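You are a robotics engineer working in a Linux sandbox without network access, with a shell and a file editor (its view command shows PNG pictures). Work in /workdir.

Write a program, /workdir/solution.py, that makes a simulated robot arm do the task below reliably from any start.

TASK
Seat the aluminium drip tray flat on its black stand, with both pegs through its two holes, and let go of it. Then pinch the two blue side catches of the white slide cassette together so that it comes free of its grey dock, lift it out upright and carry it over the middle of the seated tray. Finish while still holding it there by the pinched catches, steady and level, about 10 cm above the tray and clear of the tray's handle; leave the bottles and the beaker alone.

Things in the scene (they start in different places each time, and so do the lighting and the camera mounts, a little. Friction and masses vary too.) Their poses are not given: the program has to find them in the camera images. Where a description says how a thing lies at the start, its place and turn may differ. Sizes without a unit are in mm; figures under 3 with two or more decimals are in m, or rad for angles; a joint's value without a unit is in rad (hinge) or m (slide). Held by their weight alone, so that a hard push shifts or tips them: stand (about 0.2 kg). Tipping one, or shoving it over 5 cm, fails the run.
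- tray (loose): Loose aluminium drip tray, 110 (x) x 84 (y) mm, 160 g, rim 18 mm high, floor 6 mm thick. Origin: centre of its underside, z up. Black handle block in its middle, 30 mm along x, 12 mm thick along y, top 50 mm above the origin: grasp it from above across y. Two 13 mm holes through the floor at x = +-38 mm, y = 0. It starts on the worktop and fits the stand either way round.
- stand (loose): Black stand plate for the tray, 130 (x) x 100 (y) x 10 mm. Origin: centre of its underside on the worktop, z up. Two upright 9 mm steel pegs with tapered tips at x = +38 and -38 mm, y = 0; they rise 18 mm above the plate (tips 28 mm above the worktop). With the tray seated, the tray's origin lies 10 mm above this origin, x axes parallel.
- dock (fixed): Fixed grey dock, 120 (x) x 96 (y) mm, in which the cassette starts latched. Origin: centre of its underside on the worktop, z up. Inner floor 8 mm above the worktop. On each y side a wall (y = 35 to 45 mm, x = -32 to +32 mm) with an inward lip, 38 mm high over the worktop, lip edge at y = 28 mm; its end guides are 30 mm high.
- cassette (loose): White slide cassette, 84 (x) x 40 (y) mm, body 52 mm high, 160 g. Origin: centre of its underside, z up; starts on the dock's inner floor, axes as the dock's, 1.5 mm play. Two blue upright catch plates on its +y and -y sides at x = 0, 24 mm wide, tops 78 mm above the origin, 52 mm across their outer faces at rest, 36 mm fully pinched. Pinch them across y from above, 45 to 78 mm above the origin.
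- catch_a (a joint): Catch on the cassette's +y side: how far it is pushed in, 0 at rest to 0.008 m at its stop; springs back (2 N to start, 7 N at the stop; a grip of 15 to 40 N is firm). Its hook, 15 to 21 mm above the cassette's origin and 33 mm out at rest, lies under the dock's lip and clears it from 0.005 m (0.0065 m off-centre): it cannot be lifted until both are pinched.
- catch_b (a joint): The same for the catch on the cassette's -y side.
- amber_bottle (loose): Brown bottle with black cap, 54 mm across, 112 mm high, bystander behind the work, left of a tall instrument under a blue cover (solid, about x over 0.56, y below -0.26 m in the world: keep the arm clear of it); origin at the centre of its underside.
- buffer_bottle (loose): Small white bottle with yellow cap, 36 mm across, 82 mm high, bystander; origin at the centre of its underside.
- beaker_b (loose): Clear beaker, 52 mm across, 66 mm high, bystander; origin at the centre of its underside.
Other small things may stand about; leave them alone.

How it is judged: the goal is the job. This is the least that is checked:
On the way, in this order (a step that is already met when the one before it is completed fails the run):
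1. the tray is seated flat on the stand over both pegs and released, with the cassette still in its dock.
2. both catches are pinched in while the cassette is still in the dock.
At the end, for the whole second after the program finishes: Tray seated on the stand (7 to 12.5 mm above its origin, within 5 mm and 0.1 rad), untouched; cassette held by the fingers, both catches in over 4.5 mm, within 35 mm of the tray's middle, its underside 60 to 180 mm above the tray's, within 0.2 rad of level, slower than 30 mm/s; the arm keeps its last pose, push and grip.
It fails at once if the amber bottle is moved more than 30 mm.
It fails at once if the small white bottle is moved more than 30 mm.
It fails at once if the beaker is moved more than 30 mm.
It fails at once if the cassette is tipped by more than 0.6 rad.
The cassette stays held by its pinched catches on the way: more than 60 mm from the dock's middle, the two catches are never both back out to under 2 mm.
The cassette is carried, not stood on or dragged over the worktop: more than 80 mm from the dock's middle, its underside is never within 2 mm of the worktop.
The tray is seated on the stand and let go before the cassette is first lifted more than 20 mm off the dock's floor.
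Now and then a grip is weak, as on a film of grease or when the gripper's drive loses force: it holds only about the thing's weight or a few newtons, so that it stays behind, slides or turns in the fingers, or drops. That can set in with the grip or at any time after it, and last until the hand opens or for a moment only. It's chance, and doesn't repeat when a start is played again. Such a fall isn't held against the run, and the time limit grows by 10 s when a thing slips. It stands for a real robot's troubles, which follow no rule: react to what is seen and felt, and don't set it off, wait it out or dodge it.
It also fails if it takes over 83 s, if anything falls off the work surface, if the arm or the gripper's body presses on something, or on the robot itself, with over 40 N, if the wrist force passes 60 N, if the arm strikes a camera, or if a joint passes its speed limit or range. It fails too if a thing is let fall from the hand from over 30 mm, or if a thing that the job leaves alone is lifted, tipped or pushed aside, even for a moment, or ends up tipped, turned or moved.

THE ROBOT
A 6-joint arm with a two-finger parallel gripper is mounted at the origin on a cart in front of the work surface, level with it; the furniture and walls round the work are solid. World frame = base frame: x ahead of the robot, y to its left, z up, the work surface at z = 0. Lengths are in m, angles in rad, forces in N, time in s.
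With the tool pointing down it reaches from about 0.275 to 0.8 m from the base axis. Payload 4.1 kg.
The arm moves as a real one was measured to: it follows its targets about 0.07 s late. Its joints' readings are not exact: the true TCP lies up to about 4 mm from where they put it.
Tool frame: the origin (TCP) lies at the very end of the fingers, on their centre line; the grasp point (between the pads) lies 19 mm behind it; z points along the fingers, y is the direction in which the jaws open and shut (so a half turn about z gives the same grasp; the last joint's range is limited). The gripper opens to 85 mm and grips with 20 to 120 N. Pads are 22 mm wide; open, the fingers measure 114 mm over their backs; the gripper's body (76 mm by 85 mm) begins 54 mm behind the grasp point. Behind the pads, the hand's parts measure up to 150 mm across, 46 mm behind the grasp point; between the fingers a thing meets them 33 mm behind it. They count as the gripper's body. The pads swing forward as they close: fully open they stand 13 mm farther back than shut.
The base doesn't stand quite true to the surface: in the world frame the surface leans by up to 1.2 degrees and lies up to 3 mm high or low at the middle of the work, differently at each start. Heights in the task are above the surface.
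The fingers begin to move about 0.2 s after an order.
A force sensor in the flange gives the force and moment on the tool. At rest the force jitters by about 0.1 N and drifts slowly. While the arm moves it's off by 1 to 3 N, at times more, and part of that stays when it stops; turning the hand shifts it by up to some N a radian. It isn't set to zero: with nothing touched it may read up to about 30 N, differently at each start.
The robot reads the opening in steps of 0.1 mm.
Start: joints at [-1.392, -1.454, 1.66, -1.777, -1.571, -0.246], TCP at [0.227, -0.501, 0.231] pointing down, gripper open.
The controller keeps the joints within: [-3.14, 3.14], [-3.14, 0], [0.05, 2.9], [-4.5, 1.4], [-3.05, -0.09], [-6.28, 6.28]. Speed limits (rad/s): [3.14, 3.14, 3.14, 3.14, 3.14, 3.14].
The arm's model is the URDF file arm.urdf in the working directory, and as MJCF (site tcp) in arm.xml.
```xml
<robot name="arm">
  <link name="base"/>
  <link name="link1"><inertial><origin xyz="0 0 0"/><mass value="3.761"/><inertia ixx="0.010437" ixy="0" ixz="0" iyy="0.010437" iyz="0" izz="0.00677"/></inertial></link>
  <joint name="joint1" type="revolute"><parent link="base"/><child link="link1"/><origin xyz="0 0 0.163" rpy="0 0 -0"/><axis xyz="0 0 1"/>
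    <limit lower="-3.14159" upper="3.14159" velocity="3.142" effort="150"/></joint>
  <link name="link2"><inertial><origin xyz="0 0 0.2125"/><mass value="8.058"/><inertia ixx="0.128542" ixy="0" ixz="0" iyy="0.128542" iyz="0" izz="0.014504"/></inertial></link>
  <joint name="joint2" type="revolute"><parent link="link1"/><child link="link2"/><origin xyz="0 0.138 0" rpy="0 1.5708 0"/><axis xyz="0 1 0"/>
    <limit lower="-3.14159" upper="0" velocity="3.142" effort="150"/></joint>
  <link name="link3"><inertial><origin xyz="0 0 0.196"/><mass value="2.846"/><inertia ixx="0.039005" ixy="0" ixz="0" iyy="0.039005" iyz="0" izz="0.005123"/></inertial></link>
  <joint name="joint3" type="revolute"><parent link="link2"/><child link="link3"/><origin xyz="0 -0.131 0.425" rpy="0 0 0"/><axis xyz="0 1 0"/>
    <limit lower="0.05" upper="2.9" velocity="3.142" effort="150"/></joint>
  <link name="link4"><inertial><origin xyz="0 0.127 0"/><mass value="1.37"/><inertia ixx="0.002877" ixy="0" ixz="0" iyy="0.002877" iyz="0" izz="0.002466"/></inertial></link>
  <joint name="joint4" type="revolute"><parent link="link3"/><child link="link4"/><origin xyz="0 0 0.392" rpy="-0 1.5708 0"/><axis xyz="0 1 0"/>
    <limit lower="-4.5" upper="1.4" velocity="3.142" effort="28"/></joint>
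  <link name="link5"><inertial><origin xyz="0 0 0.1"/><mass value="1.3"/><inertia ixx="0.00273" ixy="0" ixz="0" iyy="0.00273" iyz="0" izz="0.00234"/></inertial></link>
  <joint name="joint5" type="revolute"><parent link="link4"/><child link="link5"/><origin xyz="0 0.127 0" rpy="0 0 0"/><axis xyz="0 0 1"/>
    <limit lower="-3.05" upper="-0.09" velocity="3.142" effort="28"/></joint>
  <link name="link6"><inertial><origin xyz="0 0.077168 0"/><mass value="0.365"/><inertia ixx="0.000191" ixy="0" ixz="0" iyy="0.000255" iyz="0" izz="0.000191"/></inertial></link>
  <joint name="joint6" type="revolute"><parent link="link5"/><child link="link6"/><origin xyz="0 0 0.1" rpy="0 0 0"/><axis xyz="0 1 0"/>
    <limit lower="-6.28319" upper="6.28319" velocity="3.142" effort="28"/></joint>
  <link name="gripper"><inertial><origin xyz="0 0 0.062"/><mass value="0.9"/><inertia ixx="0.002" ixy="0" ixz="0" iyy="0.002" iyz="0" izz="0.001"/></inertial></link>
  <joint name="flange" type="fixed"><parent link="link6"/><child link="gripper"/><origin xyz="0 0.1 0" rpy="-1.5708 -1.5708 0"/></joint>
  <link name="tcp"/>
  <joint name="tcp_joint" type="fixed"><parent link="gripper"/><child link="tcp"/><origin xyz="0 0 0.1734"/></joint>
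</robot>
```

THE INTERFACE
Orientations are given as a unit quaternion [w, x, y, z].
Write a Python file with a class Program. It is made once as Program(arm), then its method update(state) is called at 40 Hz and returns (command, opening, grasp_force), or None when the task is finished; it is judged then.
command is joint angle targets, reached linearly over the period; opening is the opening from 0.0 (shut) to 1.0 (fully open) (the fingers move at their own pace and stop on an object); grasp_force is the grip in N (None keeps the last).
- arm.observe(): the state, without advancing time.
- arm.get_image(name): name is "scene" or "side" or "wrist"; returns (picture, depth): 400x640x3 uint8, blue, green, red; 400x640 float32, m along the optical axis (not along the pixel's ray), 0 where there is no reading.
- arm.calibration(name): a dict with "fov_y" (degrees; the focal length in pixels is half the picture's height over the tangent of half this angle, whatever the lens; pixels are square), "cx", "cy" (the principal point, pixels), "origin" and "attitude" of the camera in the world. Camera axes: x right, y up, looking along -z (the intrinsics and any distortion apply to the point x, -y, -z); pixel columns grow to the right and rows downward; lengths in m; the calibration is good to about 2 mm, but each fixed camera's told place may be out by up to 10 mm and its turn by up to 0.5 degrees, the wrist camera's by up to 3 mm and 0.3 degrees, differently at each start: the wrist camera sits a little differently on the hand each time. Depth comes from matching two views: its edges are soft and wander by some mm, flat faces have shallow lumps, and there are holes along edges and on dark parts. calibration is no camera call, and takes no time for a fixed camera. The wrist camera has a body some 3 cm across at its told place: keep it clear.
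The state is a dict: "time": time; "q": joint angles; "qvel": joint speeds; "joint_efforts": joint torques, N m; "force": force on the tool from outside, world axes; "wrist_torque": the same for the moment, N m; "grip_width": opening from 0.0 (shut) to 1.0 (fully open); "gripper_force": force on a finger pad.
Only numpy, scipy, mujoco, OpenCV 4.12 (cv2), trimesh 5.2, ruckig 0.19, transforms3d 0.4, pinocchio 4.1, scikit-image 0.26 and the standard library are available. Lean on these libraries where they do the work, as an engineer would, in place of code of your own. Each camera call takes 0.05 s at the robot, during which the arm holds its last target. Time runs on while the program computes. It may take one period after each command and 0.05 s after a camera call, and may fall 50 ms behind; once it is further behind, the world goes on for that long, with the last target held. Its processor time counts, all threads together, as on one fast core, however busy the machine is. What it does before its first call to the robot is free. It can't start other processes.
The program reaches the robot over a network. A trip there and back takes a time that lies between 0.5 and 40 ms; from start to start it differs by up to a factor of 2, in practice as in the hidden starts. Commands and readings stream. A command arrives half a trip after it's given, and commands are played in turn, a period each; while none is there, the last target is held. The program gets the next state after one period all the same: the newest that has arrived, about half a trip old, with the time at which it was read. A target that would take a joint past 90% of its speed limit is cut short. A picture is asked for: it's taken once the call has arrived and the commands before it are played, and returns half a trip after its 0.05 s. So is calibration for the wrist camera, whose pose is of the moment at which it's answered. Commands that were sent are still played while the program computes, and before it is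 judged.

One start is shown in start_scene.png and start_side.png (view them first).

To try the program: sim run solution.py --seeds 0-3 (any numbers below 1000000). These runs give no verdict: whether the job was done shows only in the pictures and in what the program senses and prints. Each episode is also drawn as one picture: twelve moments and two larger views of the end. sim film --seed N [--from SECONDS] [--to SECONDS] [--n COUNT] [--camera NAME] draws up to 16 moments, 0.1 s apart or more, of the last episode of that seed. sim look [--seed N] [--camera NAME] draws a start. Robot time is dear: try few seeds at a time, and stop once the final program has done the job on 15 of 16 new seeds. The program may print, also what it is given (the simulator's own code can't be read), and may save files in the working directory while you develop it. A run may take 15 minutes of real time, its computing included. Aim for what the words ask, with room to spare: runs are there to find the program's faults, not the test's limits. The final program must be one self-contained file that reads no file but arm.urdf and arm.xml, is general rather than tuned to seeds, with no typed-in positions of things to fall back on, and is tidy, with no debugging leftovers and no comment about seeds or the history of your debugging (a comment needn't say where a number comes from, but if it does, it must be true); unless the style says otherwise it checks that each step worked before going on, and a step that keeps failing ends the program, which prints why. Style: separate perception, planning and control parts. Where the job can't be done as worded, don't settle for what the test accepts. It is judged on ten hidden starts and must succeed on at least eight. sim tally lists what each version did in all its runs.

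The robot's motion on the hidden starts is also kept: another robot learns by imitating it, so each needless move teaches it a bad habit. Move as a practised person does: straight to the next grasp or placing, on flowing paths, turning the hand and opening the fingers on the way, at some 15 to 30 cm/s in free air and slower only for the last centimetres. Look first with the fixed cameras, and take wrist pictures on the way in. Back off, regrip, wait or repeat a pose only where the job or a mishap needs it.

View /workdir/start_scene.png

View /workdir/start_side.png

```bash
cd /workdir; ls -la; cat arm.xml; sim --help; nproc; python -V
```

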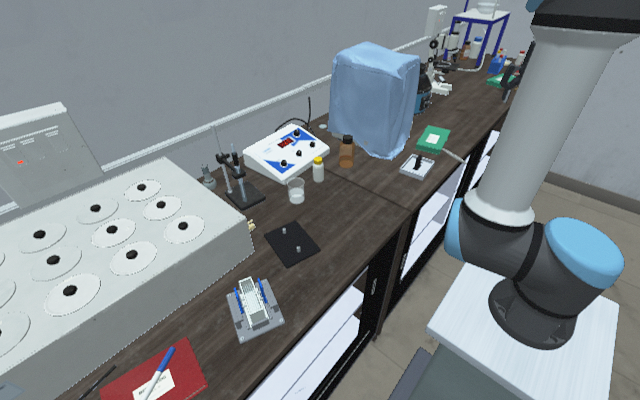

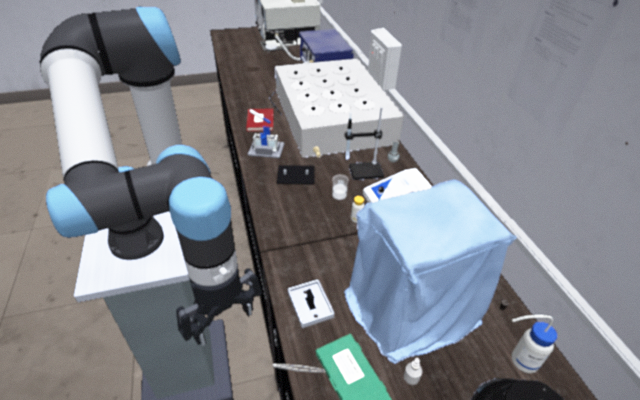

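```text
total 816
drwxr-xr-x  3 agent agent   4096 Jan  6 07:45 .
drwxr-xr-x 23 root  root    4096 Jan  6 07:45 ..
-rw-r--r--  1 agent agent   2853 Jan  1  1970 arm.urdf
-rw-r--r--  1 agent agent   1908 Jan  1  1970 arm.xml
drwxr-xr-x  2 agent agent   4096 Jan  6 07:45 pics
-rw-r--r--  1 agent agent 404971 Jan  1  1970 start_scene.png
-rw-r--r--  1 agent agent 409111 Jan  1  1970 start_side.png
<mujoco model="arm">
  <compiler angle="radian" eulerseq="XYZ"/>
  <worldbody>
    <body name="link1" pos="0 0 0.163" euler="0 0 -0">
      <joint name="joint1" axis="0 0 1" range="-3.14159 3.14159" armature="2.92"/>
      <inertial pos="0 0 0" mass="3.761" fullinertia="0.010437 0.010437 0.00677 0 0 0"/>
      <body name="link2" pos="0 0.138 0" euler="0 1.5708 0">
        <joint name="joint2" axis="0 1 0" range="-3.14159 0" armature="2.92"/>
        <inertial pos="0 0 0.2125" mass="8.058" fullinertia="0.128542 0.128542 0.014504 0 0 0"/>
        <body name="link3" pos="0 -0.131 0.425" euler="0 0 0">
          <joint name="joint3" axis="0 1 0" range="0.05 2.9" armature="2.59"/>
          <inertial pos="0 0 0.196" mass="2.846" fullinertia="0.039005 0.039005 0.005123 0 0 0"/>
          <body name="link4" pos="0 0 0.392" euler="-0 1.5708 0">
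            <joint name="joint4" axis="0 1 0" range="-4.5 1.4" armature="0.302"/>
            <inertial pos="0 0.127 0" mass="1.37" fullinertia="0.002877 0.002877 0.002466 0 0 0"/>
            <body name="link5" pos="0 0.127 0" euler="0 0 0">
              <joint name="joint5" axis="0 0 1" range="-3.05 -0.09" armature="0.297"/>
              <inertial pos="0 0 0.1" mass="1.3" fullinertia="0.00273 0.00273 0.00234 0 0 0"/>
              <body name="link6" pos="0 0 0.1" euler="0 0 0">
                <joint name="joint6" axis="0 1 0" range="-6.28319 6.28319" armature="0.292"/>
                <inertial pos="0 0.077168 0" mass="0.365" fullinertia="0.000191 0.000255 0.000191 0 0 0"/>
                <body name="gripper" pos="0 0.1 0" euler="-1.5708 -1.5708 0">
                  <inertial pos="0 0 0.062" mass="0.9" diaginertia="0.002 0.002 0.001"/>
                  <site name="tcp" pos="0 0 0.1734"/>
                </body>
              </body>
            </body>
          </body>
        </body>
      </body>
    </body>
  </worldbody>
</mujoco>usage: sim [-h] {run,look,film,tally} ...

positional arguments:
  {run,look,film,tally}

options:
  -h, --help            show this help message and exit
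4
Python 3.13.15
```

```bash
cd /workdir; for c in run look film tally; do sim $c --help; done; ls pics; sim tally
```

```text
usage: sim run [-h] [--seeds SEEDS] [--film] program

positional arguments:
  program

options:
  -h, --help     show this help message and exit
  --seeds SEEDS
  --film
usage: sim look [-h] [--seed SEED] [--camera CAMERA]

options:
  -h, --help       show this help message and exit
  --seed SEED
  --camera CAMERA
usage: sim film [-h] [--seed SEED] [--from START] [--to STOP] [--n N]
                [--camera CAMERA]

options:
  -h, --help       show this help message and exit
  --seed SEED
  --from START
  --to STOP
  --n N
  --camera CAMERA
usage: sim tally [-h] [program]

positional arguments:
  program

options:
  -h, --help  show this help message and exit
no runs yet
```

```bash
cd /workdir; mkdir -p dev data; cat > dev/cap0.py <<'E'
import numpy as np, pickle, time, os
class Program:
    def __init__(s, arm):
        s.arm=arm
        d={}
        d['state']=arm.observe()
        for n in ('scene','side','wrist'):
            d[n]=(*arm.get_image(n), arm.calibration(n))
            print(n,d[n][2], arm.observe()['time'])
        print(d['state'])
        k=len([f for f in os.listdir('/workdir/data') if f.startswith('s0_')])
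        pickle.dump(d,open('/workdir/data/s0_%d.pkl'%(abs(hash(tuple(d['scene'][2]['origin'])))%100000),'wb'))
    def update(s,st): return None
E
time sim run dev/cap0.py --seeds 0-7; ls data pics
```

```text
seed 0: ran (1.47 s)
  peaks (forces smoothed over 0.04 s; joint_speed as a share of its limit): {'wrist_N': 0.02, 'joint_speed': 0.0}
  printed:
    scene {'fov_y': 68.0814308695099, 'cx': 323.2990220346839, 'cy': 200.99515099773922, 'origin': array([0.10857412, 0.4835    , 0.60497438]), 'attitude': array([-0.3046043 , -0.14725437,  0.37360153,  0.86368644])} 0.0583
    side {'fov_y': 51.203691972111656, 'cx': 316.63700778368934, 'cy': 195.74322411811022, 'origin': array([ 0.2616416 , -0.94816214,  0.87254052]), 'attitude': array([ 0.89431082,  0.42451112, -0.04868879, -0.13276998])} 0.1083
    wrist {'fov_y': 63.90561340477609, 'cx': 323.5889318710767, 'cy': 197.82454062574135, 'origin': array([ 0.26010864, -0.56497998,  0.37485984]), 'attitude': array([-0.20930089,  0.03080434, -0.14144995,  0.96707608])} 0.175
    {'time': 0.0, 'q': array([-1.392108, -1.4535  ,  1.66002 , -1.777296, -1.5708  , -0.246132]), 'qvel': array([ 1.15883975e-03, -8.76987888e-04, -3.22480739e-03, -1.13370451e-04,
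           -2.91258322e-03,  4.08214328e-06]), 'joint_efforts': array([-1.97633159e-01, -2.75127480e+01, -2.27164578e+01, -2.55165183e+00,
           -7.66659288e-03,  8.13178068e-03]), 'force': array([  7.9224216 ,  14.67177471, -24.53981031]), 'wrist_torque': array([ 0.46589169, -0.03799763,  0.12869637]), 'gripper_force': 0.0, 'grip_width': 1.0004918032786885}
seed 1: ran (1.47 s)
  peaks (forces smoothed over 0.04 s; joint_speed as a share of its limit): {'wrist_N': 0.02, 'joint_speed': 0.0}
  printed:
    scene {'fov_y': 68.0814308695099, 'cx': 323.2990220346839, 'cy': 200.99515099773922, 'origin': array([0.13618479, 0.51041435, 0.60200451]), 'attitude': array([-0.33737706, -0.14439217,  0.37471895,  0.85141842])} 0.0583
    side {'fov_y': 51.203691972111656, 'cx': 316.63700778368934, 'cy': 195.74322411811022, 'origin': array([ 0.29406205, -0.93281852,  0.90939883]), 'attitude': array([ 0.9057197 ,  0.40261255, -0.04173976, -0.12582825])} 0.1083
    wrist {'fov_y': 63.90561340477609, 'cx': 323.5889318710767, 'cy': 197.82454062574135, 'origin': array([ 0.26010599, -0.56498086,  0.37485947]), 'attitude': array([-0.20930079,  0.03080434, -0.14144997,  0.9670761 ])} 0.1667
    {'time': 0.0, 'q': array([-1.392096, -1.453488,  1.660008, -1.777308, -1.5708  , -0.246096]), 'qvel': array([-0.00068154,  0.00028301, -0.00271966,  0.00118794,  0.00225314,
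            0.00219491]), 'joint_efforts': array([ 4.63125252e-01, -2.78907272e+01, -2.26502728e+01, -2.53356408e+00,
            4.43945608e-02,  1.90759450e-02]), 'force': array([  2.03150454, -14.38282366,  -6.33860083]), 'wrist_torque': array([0.04012145, 0.0094841 , 0.00626356]), 'gripper_force': 0.0, 'grip_width': 1.0004918032786885}
seed 2: ran (1.47 s)
  peaks (forces smoothed over 0.04 s; joint_speed as a share of its limit): {'wrist_N': 0.02, 'joint_speed': 0.0}
  printed:
    scene {'fov_y': 68.0814308695099, 'cx': 323.2990220346839, 'cy': 200.99515099773922, 'origin': array([0.10029142, 0.48475158, 0.6059203 ]), 'attitude': array([-0.32633503, -0.14893556,  0.37104044,  0.85653525])} 0.0583
    side {'fov_y': 51.203691972111656, 'cx': 316.63700778368934, 'cy': 195.74322411811022, 'origin': array([ 0.28207709, -0.94878615,  0.88507123]), 'attitude': array([ 0.89255235,  0.43053177, -0.05269278, -0.12335386])} 0.1167
    wrist {'fov_y': 63.90561340477609, 'cx': 323.5889318710767, 'cy': 197.82454062574135, 'origin': array([ 0.26010045, -0.56498499,  0.37486067]), 'attitude': array([-0.20930083,  0.03080431, -0.14144997,  0.96707609])} 0.175
    {'time': 0.0, 'q': array([-1.392084, -1.453488,  1.660008, -1.777296, -1.570812, -0.246084]), 'qvel': array([-0.00068616, -0.0007448 ,  0.00145879,  0.00064151,  0.00167801,
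           -0.00204224]), 'joint_efforts': array([-3.51838880e-01, -2.74786294e+01, -2.27287926e+01, -2.55539590e+00,
           -1.28847758e-02, -1.46371332e-02]), 'force': array([ -0.59730195,  -5.15533904, -21.16473299]), 'wrist_torque': array([ 0.1442139 , -0.31089857,  0.07303388]), 'gripper_force': 0.0, 'grip_width': 1.0004918032786885}
seed 3: ran (1.47 s)
  peaks (forces smoothed over 0.04 s; joint_speed as a share of its limit): {'wrist_N': 0.02, 'joint_speed': 0.0}
  printed:
    scene {'fov_y': 68.0814308695099, 'cx': 323.2990220346839, 'cy': 200.99515099773922, 'origin': array([0.10132747, 0.50224356, 0.59817309]), 'attitude': array([-0.3379652 , -0.15190551,  0.380329  ,  0.84738072])} 0.0583
    side {'fov_y': 51.203691972111656, 'cx': 316.63700778368934, 'cy': 195.74322411811022, 'origin': array([ 0.24318765, -0.942199  ,  0.8839648 ]), 'attitude': array([ 0.89941157,  0.41706633, -0.07363122, -0.10813392])} 0.1083
    wrist {'fov_y': 63.90561340477609, 'cx': 323.5889318710767, 'cy': 197.82454062574135, 'origin': array([ 0.26010568, -0.56498097,  0.37485946]), 'attitude': array([-0.20930081,  0.03080426, -0.14144989,  0.96707611])} 0.1667
    {'time': 0.0, 'q': array([-1.392096, -1.4535  ,  1.659996, -1.777296, -1.570776, -0.246096]), 'qvel': array([-0.001156  ,  0.0013074 ,  0.00074458,  0.00063514, -0.00014723,
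           -0.00141878]), 'joint_efforts': array([-5.98257430e-01, -2.79309860e+01, -2.26649094e+01, -2.51419796e+00,
           -2.71492945e-02, -2.87830805e-03]), 'force': array([7.04549169, 0.24725087, 1.1962289 ]), 'wrist_torque': array([-0.01396064, -0.09103332,  0.0628846 ]), 'gripper_force': 0.0, 'grip_width': 1.0004918032786885}
seed 4: ran (1.47 s)
  peaks (forces smoothed over 0.04 s; joint_speed as a share of its limit): {'wrist_N': 0.02, 'joint_speed': 0.0}
  printed:
    scene {'fov_y': 68.0814308695099, 'cx': 323.2990220346839, 'cy': 200.99515099773922, 'origin': array([0.12615886, 0.51816312, 0.62709105]), 'attitude': array([-0.33003666, -0.13339455,  0.37622361,  0.85541656])} 0.0583
    side {'fov_y': 51.203691972111656, 'cx': 316.63700778368934, 'cy': 195.74322411811022, 'origin': array([ 0.27952517, -0.93069441,  0.91505769]), 'attitude': array([ 0.90253912,  0.40988053, -0.05610391, -0.11947149])} 0.1083
    wrist {'fov_y': 63.90561340477609, 'cx': 323.5889318710767, 'cy': 197.82454062574135, 'origin': array([ 0.2601069 , -0.56498018,  0.37485926]), 'attitude': array([-0.20930081,  0.03080431, -0.14144995,  0.9670761 ])} 0.175
    {'time': 0.0, 'q': array([-1.392096, -1.453488,  1.660008, -1.777284, -1.570788, -0.246096]), 'qvel': array([-0.00063836,  0.00037416, -0.00123055, -0.00078957, -0.00144745,
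            0.00056519]), 'joint_efforts': array([ 3.87541786e-01, -2.80532136e+01, -2.26480028e+01, -2.52360545e+00,
           -1.45785647e-03, -1.11881202e-02]), 'force': array([-17.84717073,  -1.74339197,  -5.25440246]), 'wrist_torque': array([-0.08250155,  0.48741276,  0.13381887]), 'gripper_force': 0.0, 'grip_width': 1.0004918032786885}
seed 5: ran (1.48 s)
  peaks (forces smoothed over 0.04 s; joint_speed as a share of its limit): {'wrist_N': 0.02, 'joint_speed': 0.0}
  printed:
    scene {'fov_y': 68.0814308695099, 'cx': 323.2990220346839, 'cy': 200.99515099773922, 'origin': array([0.115506  , 0.51042942, 0.60546972]), 'attitude': array([-0.32884869, -0.16035866,  0.3866351 ,  0.84655593])} 0.0583
    side {'fov_y': 51.203691972111656, 'cx': 316.63700778368934, 'cy': 195.74322411811022, 'origin': array([ 0.28911784, -0.95873655,  0.87367763]), 'attitude': array([ 0.89416417,  0.43078833, -0.04316941, -0.11414142])} 0.1167
    wrist {'fov_y': 63.90561340477609, 'cx': 323.5889318710767, 'cy': 197.82454062574135, 'origin': array([ 0.26010203, -0.56498436,  0.3748608 ]), 'attitude': array([-0.20930097,  0.03080431, -0.14144994,  0.96707606])} 0.1833
    {'time': 0.0, 'q': array([-1.392096, -1.453512,  1.660008, -1.77732 , -1.570788, -0.24612 ]), 'qvel': array([ 0.0001139 ,  0.00219571, -0.00186914, -0.00168763, -0.00042333,
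            0.00019314]), 'joint_efforts': array([-3.26017540e-01, -2.73766239e+01, -2.27765069e+01, -2.54426363e+00,
           -3.11351674e-02,  9.56469743e-03]), 'force': array([  3.12645634, -17.17291854,  -3.44132932]), 'wrist_torque': array([-1.18563242, -0.12428778, -0.4673572 ]), 'gripper_force': 0.0, 'grip_width': 1.0004918032786885}
seed 6: ran (1.47 s)
  peaks (forces smoothed over 0.04 s; joint_speed as a share of its limit): {'wrist_N': 0.02, 'joint_speed': 0.0}
  printed:
    scene {'fov_y': 68.0814308695099, 'cx': 323.2990220346839, 'cy': 200.99515099773922, 'origin': array([0.13586144, 0.51991037, 0.63244057]), 'attitude': array([-0.31678316, -0.14561701,  0.37606299,  0.85849912])} 0.0583
    side {'fov_y': 51.203691972111656, 'cx': 316.63700778368934, 'cy': 195.74322411811022, 'origin': array([ 0.27532683, -0.94363164,  0.91201769]), 'attitude': array([ 0.89862742,  0.41868101, -0.05213536, -0.12023673])} 0.1083
    wrist {'fov_y': 63.90561340477609, 'cx': 323.5889318710767, 'cy': 197.82454062574135, 'origin': array([ 0.260106  , -0.56498054,  0.37485919]), 'attitude': array([-0.20930072,  0.03080431, -0.14145   ,  0.96707611])} 0.1667
    {'time': 0.0, 'q': array([-1.392108, -1.453512,  1.660008, -1.777308, -1.570812, -0.246084]), 'qvel': array([-0.00152768,  0.00206789,  0.00016267, -0.0015236 , -0.00105108,
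            0.00065966]), 'joint_efforts': array([ 2.95364050e-01, -2.77694769e+01, -2.26876195e+01, -2.51655909e+00,
            3.81929284e-02,  9.15330000e-03]), 'force': array([-7.42943421, 19.70064987,  2.14714582]), 'wrist_torque': array([ 0.59982496,  0.28550301, -0.61242028]), 'gripper_force': 0.0, 'grip_width': 1.0004918032786885}
seed 7: ran (1.48 s)
  peaks (forces smoothed over 0.04 s; joint_speed as a share of its limit): {'wrist_N': 0.03, 'joint_speed': 0.0}
  printed:
    scene {'fov_y': 68.0814308695099, 'cx': 323.2990220346839, 'cy': 200.99515099773922, 'origin': array([0.08851522, 0.49045017, 0.59762605]), 'attitude': array([-0.32309185, -0.16521684,  0.39075536,  0.8459464 ])} 0.0583
    side {'fov_y': 51.203691972111656, 'cx': 316.63700778368934, 'cy': 195.74322411811022, 'origin': array([ 0.25360686, -0.96954695,  0.85926175]), 'attitude': array([ 0.89236185,  0.43425013, -0.06294833, -0.10561562])} 0.1167
    wrist {'fov_y': 63.90561340477609, 'cx': 323.5889318710767, 'cy': 197.82454062574135, 'origin': array([ 0.26010483, -0.56497952,  0.37485777]), 'attitude': array([-0.20930085,  0.0308043 , -0.14144982,  0.96707611])} 0.1833
    {'time': 0.0, 'q': array([-1.392108, -1.453488,  1.659996, -1.77732 , -1.570788, -0.24612 ]), 'qvel': array([-0.00100806,  0.00037492, -0.00013249,  0.00041482,  0.00230671,
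           -0.00151238]), 'joint_efforts': array([ -0.54794737, -27.42235725, -22.75267962,  -2.5108392 ,
            -0.03855861,  -0.02837351]), 'force': array([  4.17511917, -13.80302816,   1.46239908]), 'wrist_torque': array([-0.31676928, -0.11663349, -0.15041182]), 'gripper_force': 0.0, 'grip_width': 1.0004918032786885}
8 run
data:
s0_15468.pkl
s0_16079.pkl
s0_5546.pkl
s0_63490.pkl
s0_7557.pkl
s0_82088.pkl
s0_90536.pkl
s0_98693.pkl

pics:

real	0m12.745s
user	0m0.033s
sys	0m0.005s
```

```bash
cd /workdir; cat > dev/util.py <<'E'
import numpy as np, cv2, pickle, glob, os
from scipy.spatial.transform import Rotation as Rot
def cloud(img,dep,cal):
    f=200/np.tan(np.radians(cal['fov_y'])/2)
    v,u=np.mgrid[:400,:640]
    p=np.stack([(u-cal['cx'])/f*dep,-(v-cal['cy'])/f*dep,-dep],-1)
    R=Rot.from_quat(cal['attitude'],scalar_first=True).as_matrix()
    return p@R.T+cal['origin']
def topview(img,dep,cal,x0=0.25,x1=0.8,y0=-0.6,y1=0.6,res=0.002):
    P=cloud(img,dep,cal)[dep>0]; C=img[dep>0]
    o=np.argsort(P[:,2]);P=P[o];C=C[o]
    H=int((x1-x0)/res);W=int((y1-y0)/res)
    r=((x1-P[:,0])/res).astype(int);c=((y1-P[:,1])/res).astype(int)
    k=(r>=0)&(r<H)&(c>=0)&(c<W)&(P[:,2]<0.2)&(P[:,2]>-0.05)
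    im=np.zeros((H,W,3),np.uint8);z=np.zeros((H,W,3),np.uint8)
    im[r[k],c[k]]=C[k]
    z[r[k],c[k]]=cv2.applyColorMap(np.clip((P[k,2]+0.02)/0.1*255,0,255).astype(np.uint8)[:,None],cv2.COLORMAP_TURBO)[:,0]
    return im,z
E
cat > dev/v0.py <<'E'
from util import *
fs=sorted(glob.glob('../data/s0_*'),key=os.path.getmtime)
D=[pickle.load(open(f,'rb')) for f in fs]
for n in ('scene','side'):
    cv2.imwrite(f'../pics/all_{n}.png',np.vstack([np.hstack([D[i][n][0],D[i+1][n][0]]) for i in range(0,8,2)]))
d=D[0]
cv2.imwrite('../pics/top.png',np.vstack([np.hstack(topview(*d[n])) for n in ('scene','side','wrist')]+[cv2.resize(np.hstack([d['wrist'][0],cv2.applyColorMap((d['wrist'][1]*250).clip(0,255).astype(np.uint8),cv2.COLORMAP_TURBO)]),(1200,375))]))
E
cd dev; python v0.py
```

View /workdir/pics/all_scene.png

View /workdir/pics/all_side.png

View /workdir/pics/top.png

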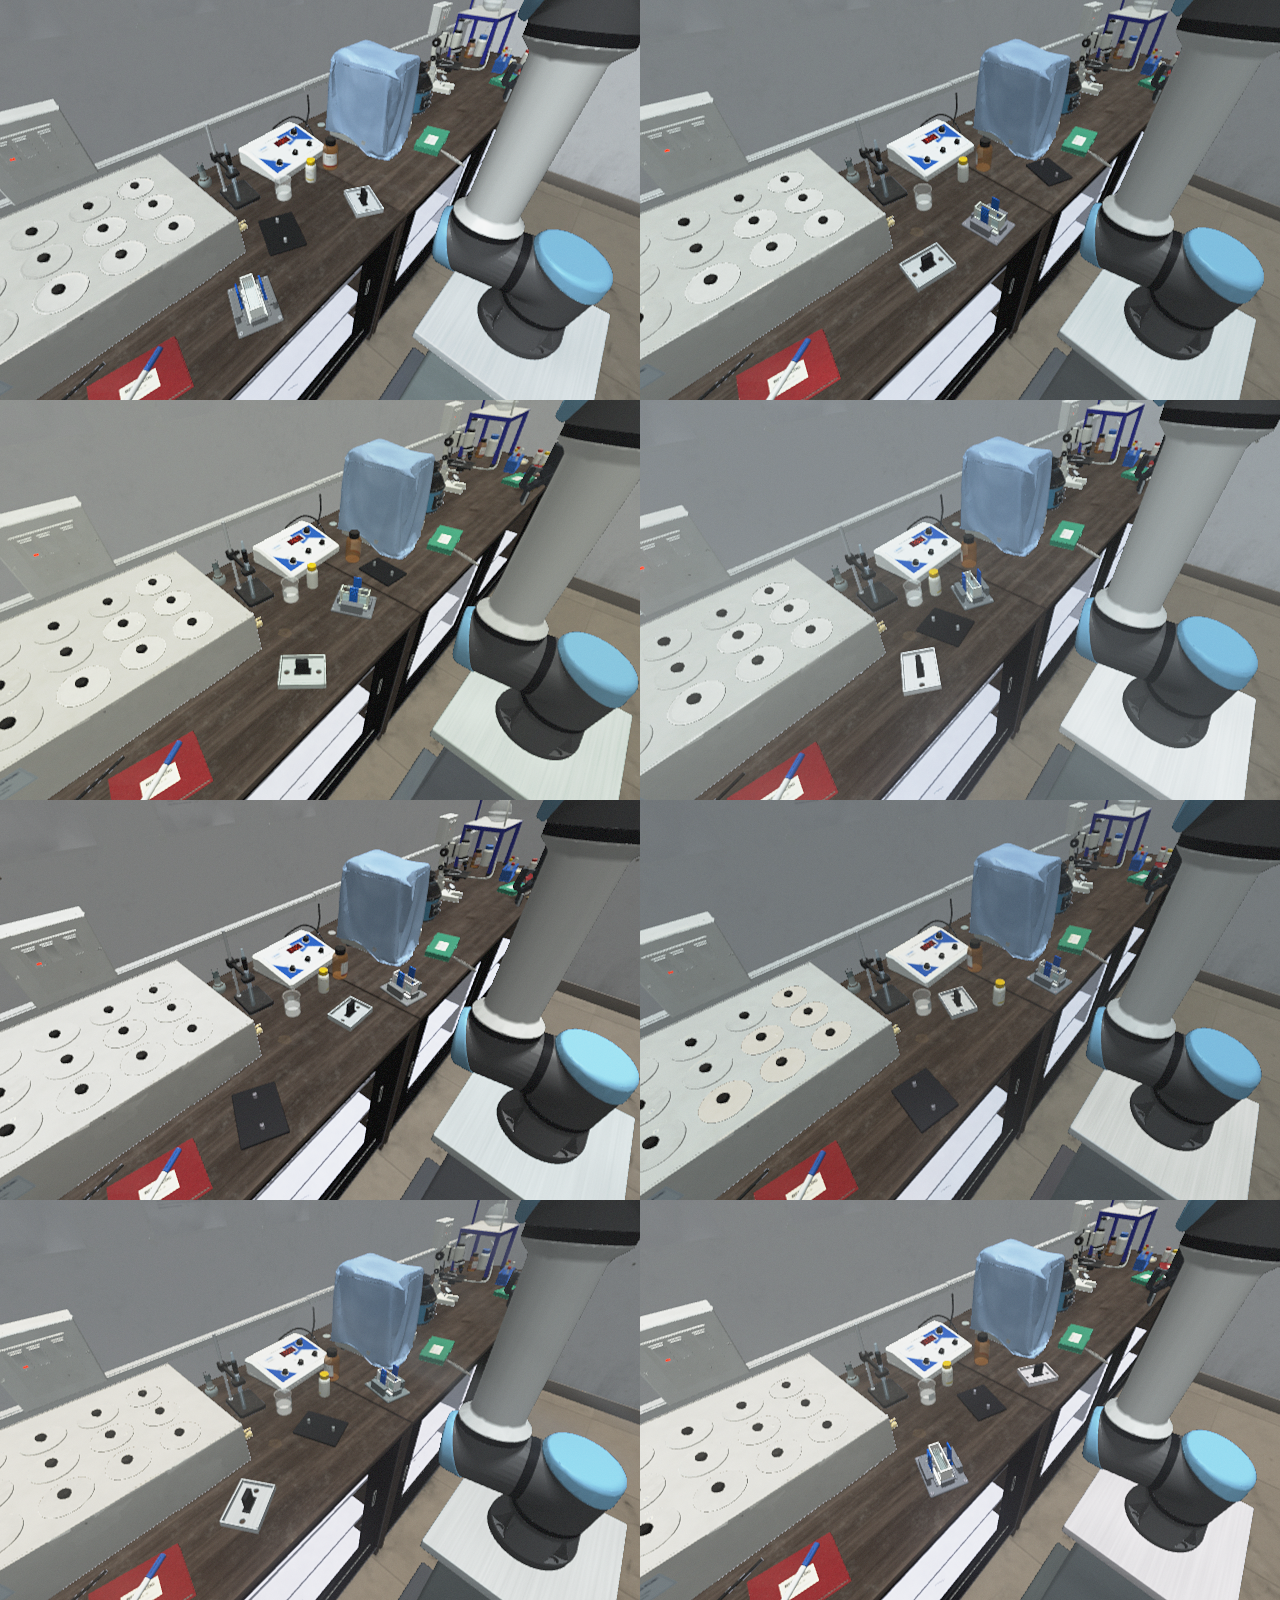

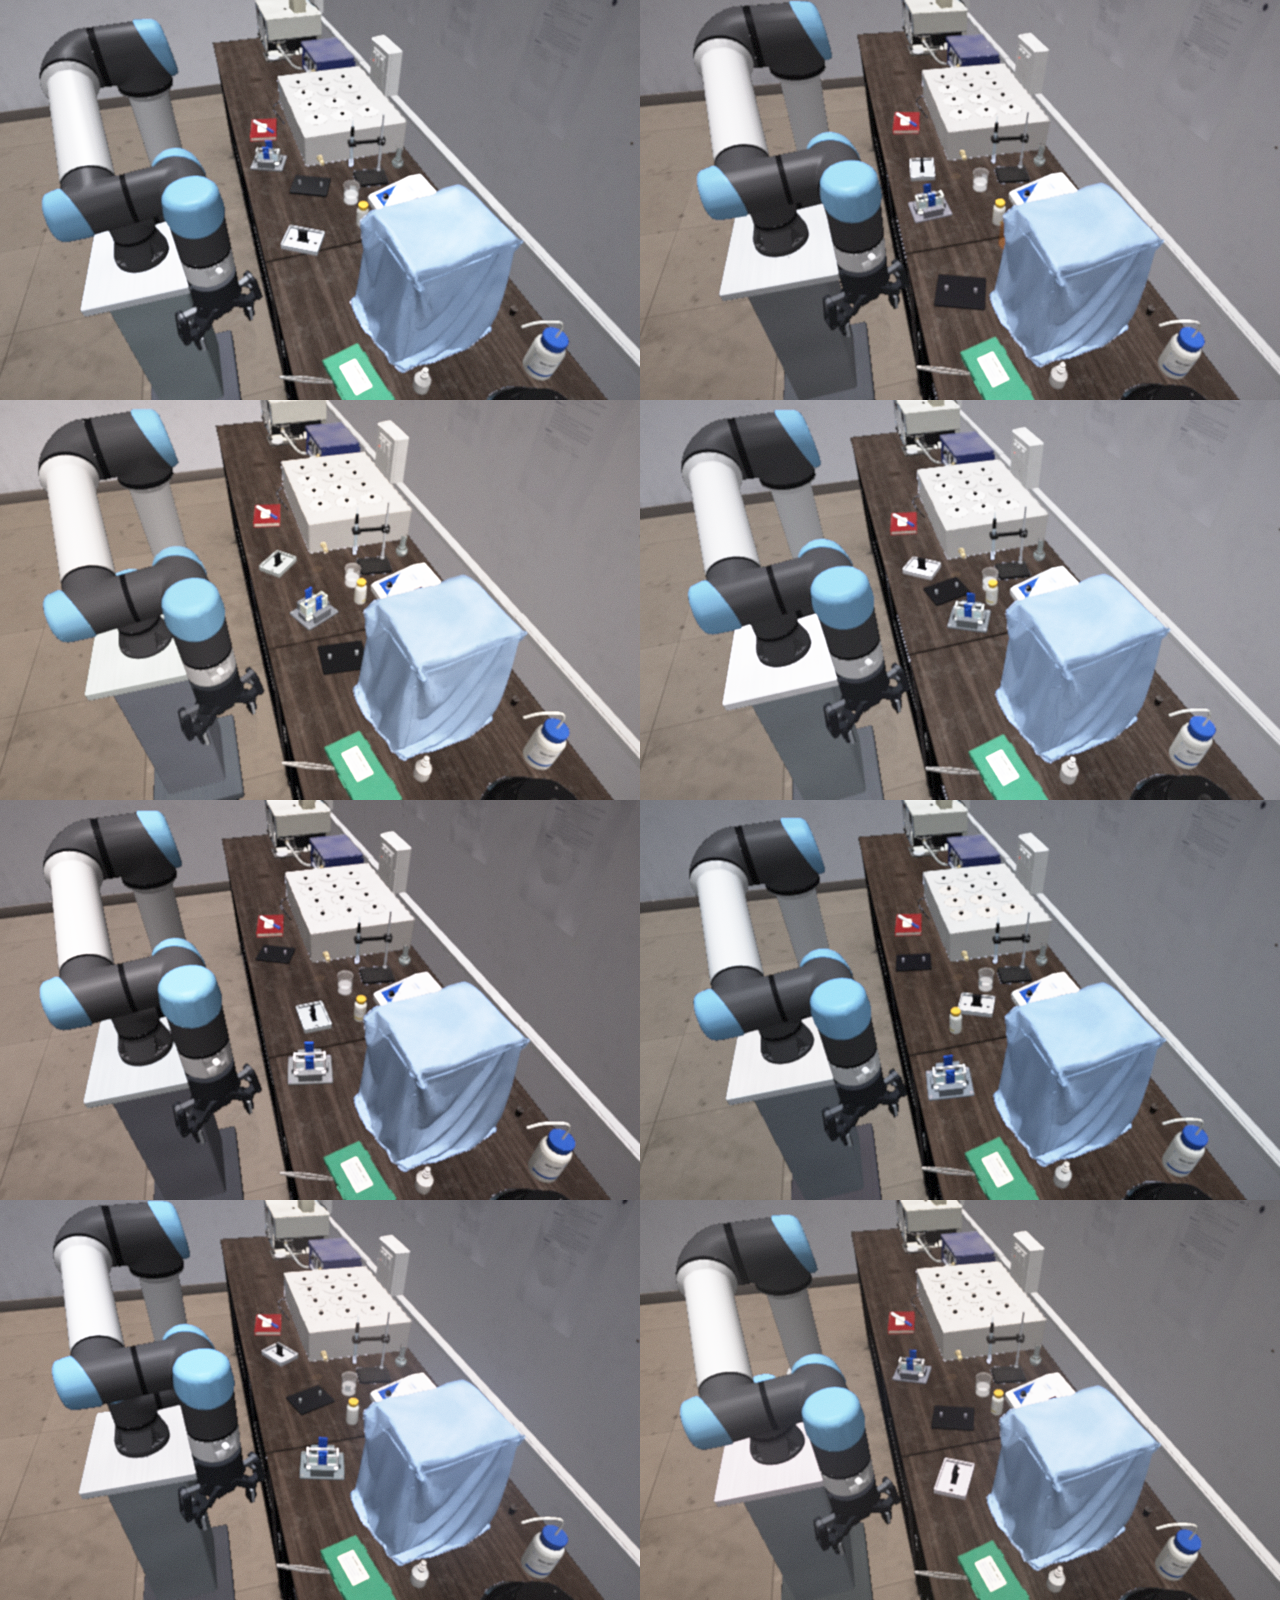

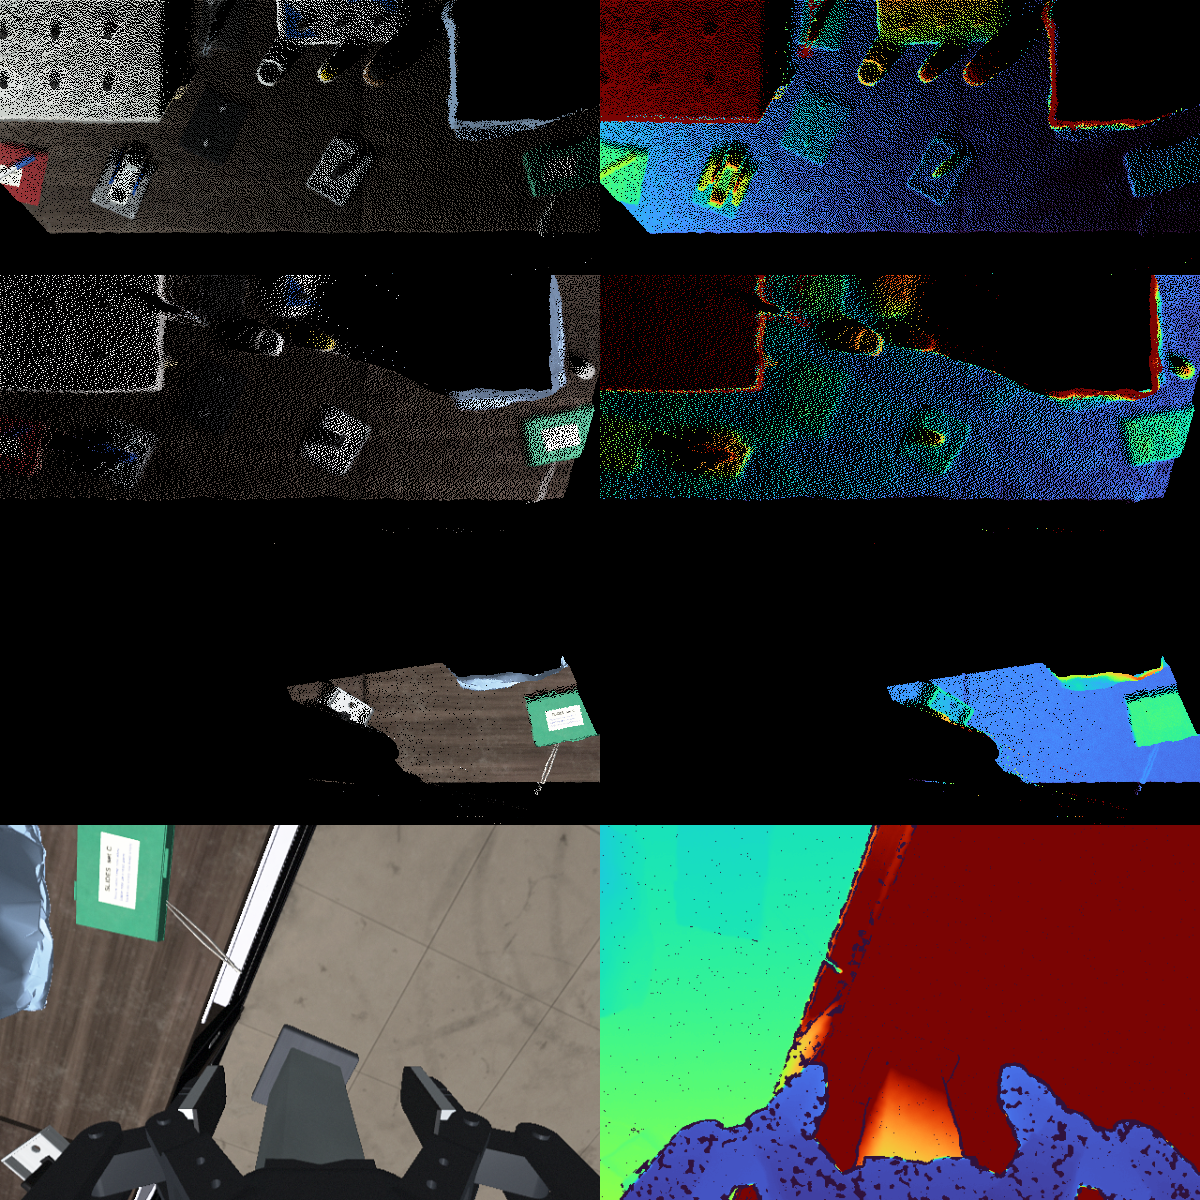

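```bash
cd /workdir/dev; cat > v1.py <<'E'
from util import *
fs=sorted(glob.glob('../data/s0_*'),key=os.path.getmtime)
D=[pickle.load(open(f,'rb')) for f in fs]
def plane(P):
    k=(P[:,0]>.35)&(P[:,0]<.7)&(abs(P[:,1])<.45)&(abs(P[:,2])<.04)
    Q=P[k];A=np.c_[Q[:,:2]-[.48,0],np.ones(len(Q))];c=np.array([0,0,np.median(Q[:,2])])
    for t in (.02,.01,.005,.003,.003):
        m=abs(A@c-Q[:,2])<t;c=np.linalg.lstsq(A[m],Q[m,2],rcond=None)[0]
    return c,np.std((A@c-Q[:,2])[m]),m.mean()
rows=[]
for i,d in enumerate(D):
    r=[]
    for n in('scene','side'):
        P=cloud(*d[n]);c,s,m=plane(P[d[n][1]>0]);print(i,n,c.round(4),round(s,4),round(m,2))
        h=P[...,2]-(P[...,0]-.48)*c[0]-P[...,1]*c[1]-c[2]
        hm=cv2.applyColorMap(((h+.01)/.07*255).clip(0,255).astype(np.uint8),cv2.COLORMAP_TURBO);hm[d[n][1]==0]=0
        sl=np.s_[130:350,210:450] if n=='scene' else np.s_[120:340,210:450]
        r+=[d[n][0][sl],hm[sl]]
        if n=='scene':
            Q=P[(d[n][1]>0)&(h>.15)&(P[...,0]>.4)&(P[...,0]<.8)&(P[...,1]<-.1)&(P[...,1]>-.55)];print('  cover',np.percentile(Q,[0.5,99.5],axis=0).round(3).tolist())
            Q=P[(d[n][1]>0)&(h>.09)&(P[...,0]>.4)&(P[...,0]<.8)&(P[...,1]>.22)&(P[...,1]<.55)];print('  bath',np.percentile(Q,[0.5,99.5],axis=0).round(3).tolist())
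    rows.append(np.hstack(r))
cv2.imwrite('../pics/h.png',cv2.resize(np.vstack([rows[i] for i in (1,2,5,6)]),None,fx=1.8,fy=1.8))
E
python v1.py
```

View /workdir/pics/h.png

```text
0 scene [ 0.0053  0.0217 -0.0088] 0.0014 0.69
  cover [[0.536, -0.504, 0.136], [0.783, -0.29, 0.314]]
  bath [[0.555, 0.277, 0.092], [0.798, 0.549, 0.15]]
0 side [0.0148 0.0198 0.0016] 0.0016 0.56
1 scene [ 0.0232  0.0012 -0.0025] 0.0014 0.74
  cover [[0.539, -0.507, 0.151], [0.785, -0.288, 0.33]]
  bath [[0.559, 0.275, 0.091], [0.798, 0.549, 0.15]]
1 side [ 0.0249 -0.001  -0.0108] 0.0016 0.51
2 scene [-0.0125  0.0033 -0.003 ] 0.0014 0.75
  cover [[0.548, -0.509, 0.145], [0.792, -0.292, 0.318]]
  bath [[0.566, 0.273, 0.089], [0.798, 0.549, 0.144]]
2 side [-0.0111 -0.0026 -0.0021] 0.0016 0.56
3 scene [-0.0066  0.0177  0.0033] 0.0014 0.74
  cover [[0.535, -0.523, 0.147], [0.779, -0.303, 0.323]]
  bath [[0.555, 0.267, 0.101], [0.798, 0.549, 0.159]]
3 side [-0.0015  0.014   0.0073] 0.0016 0.6
4 scene [-0.0043  0.0125  0.0026] 0.0014 0.71
  cover [[0.548, -0.514, 0.149], [0.791, -0.293, 0.324]]
  bath [[0.563, 0.271, 0.099], [0.798, 0.549, 0.156]]
4 side [0.0029 0.0217 0.0119] 0.0016 0.56
5 scene [-0.0089  0.005   0.0104] 0.0014 0.73
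  cover [[0.552, -0.509, 0.159], [0.794, -0.285, 0.331]]
  bath [[0.566, 0.28, 0.103], [0.798, 0.549, 0.159]]
5 side [-0.0025  0.0045  0.0029] 0.0016 0.55
6 scene [ 0.0074  0.0182 -0.0033] 0.0014 0.71
  cover [[0.532, -0.514, 0.143], [0.782, -0.299, 0.317]]
  bath [[0.556, 0.27, 0.096], [0.798, 0.549, 0.155]]
6 side [ 0.0093  0.0191 -0.0001] 0.0016 0.56
7 scene [-0.0156 -0.0068  0.007 ] 0.0014 0.77
  cover [[0.543, -0.513, 0.158], [0.787, -0.29, 0.334]]
  bath [[0.558, 0.273, 0.094], [0.798, 0.549, 0.15]]
7 side [-0.0116 -0.0012  0.0015] 0.0016 0.57
```

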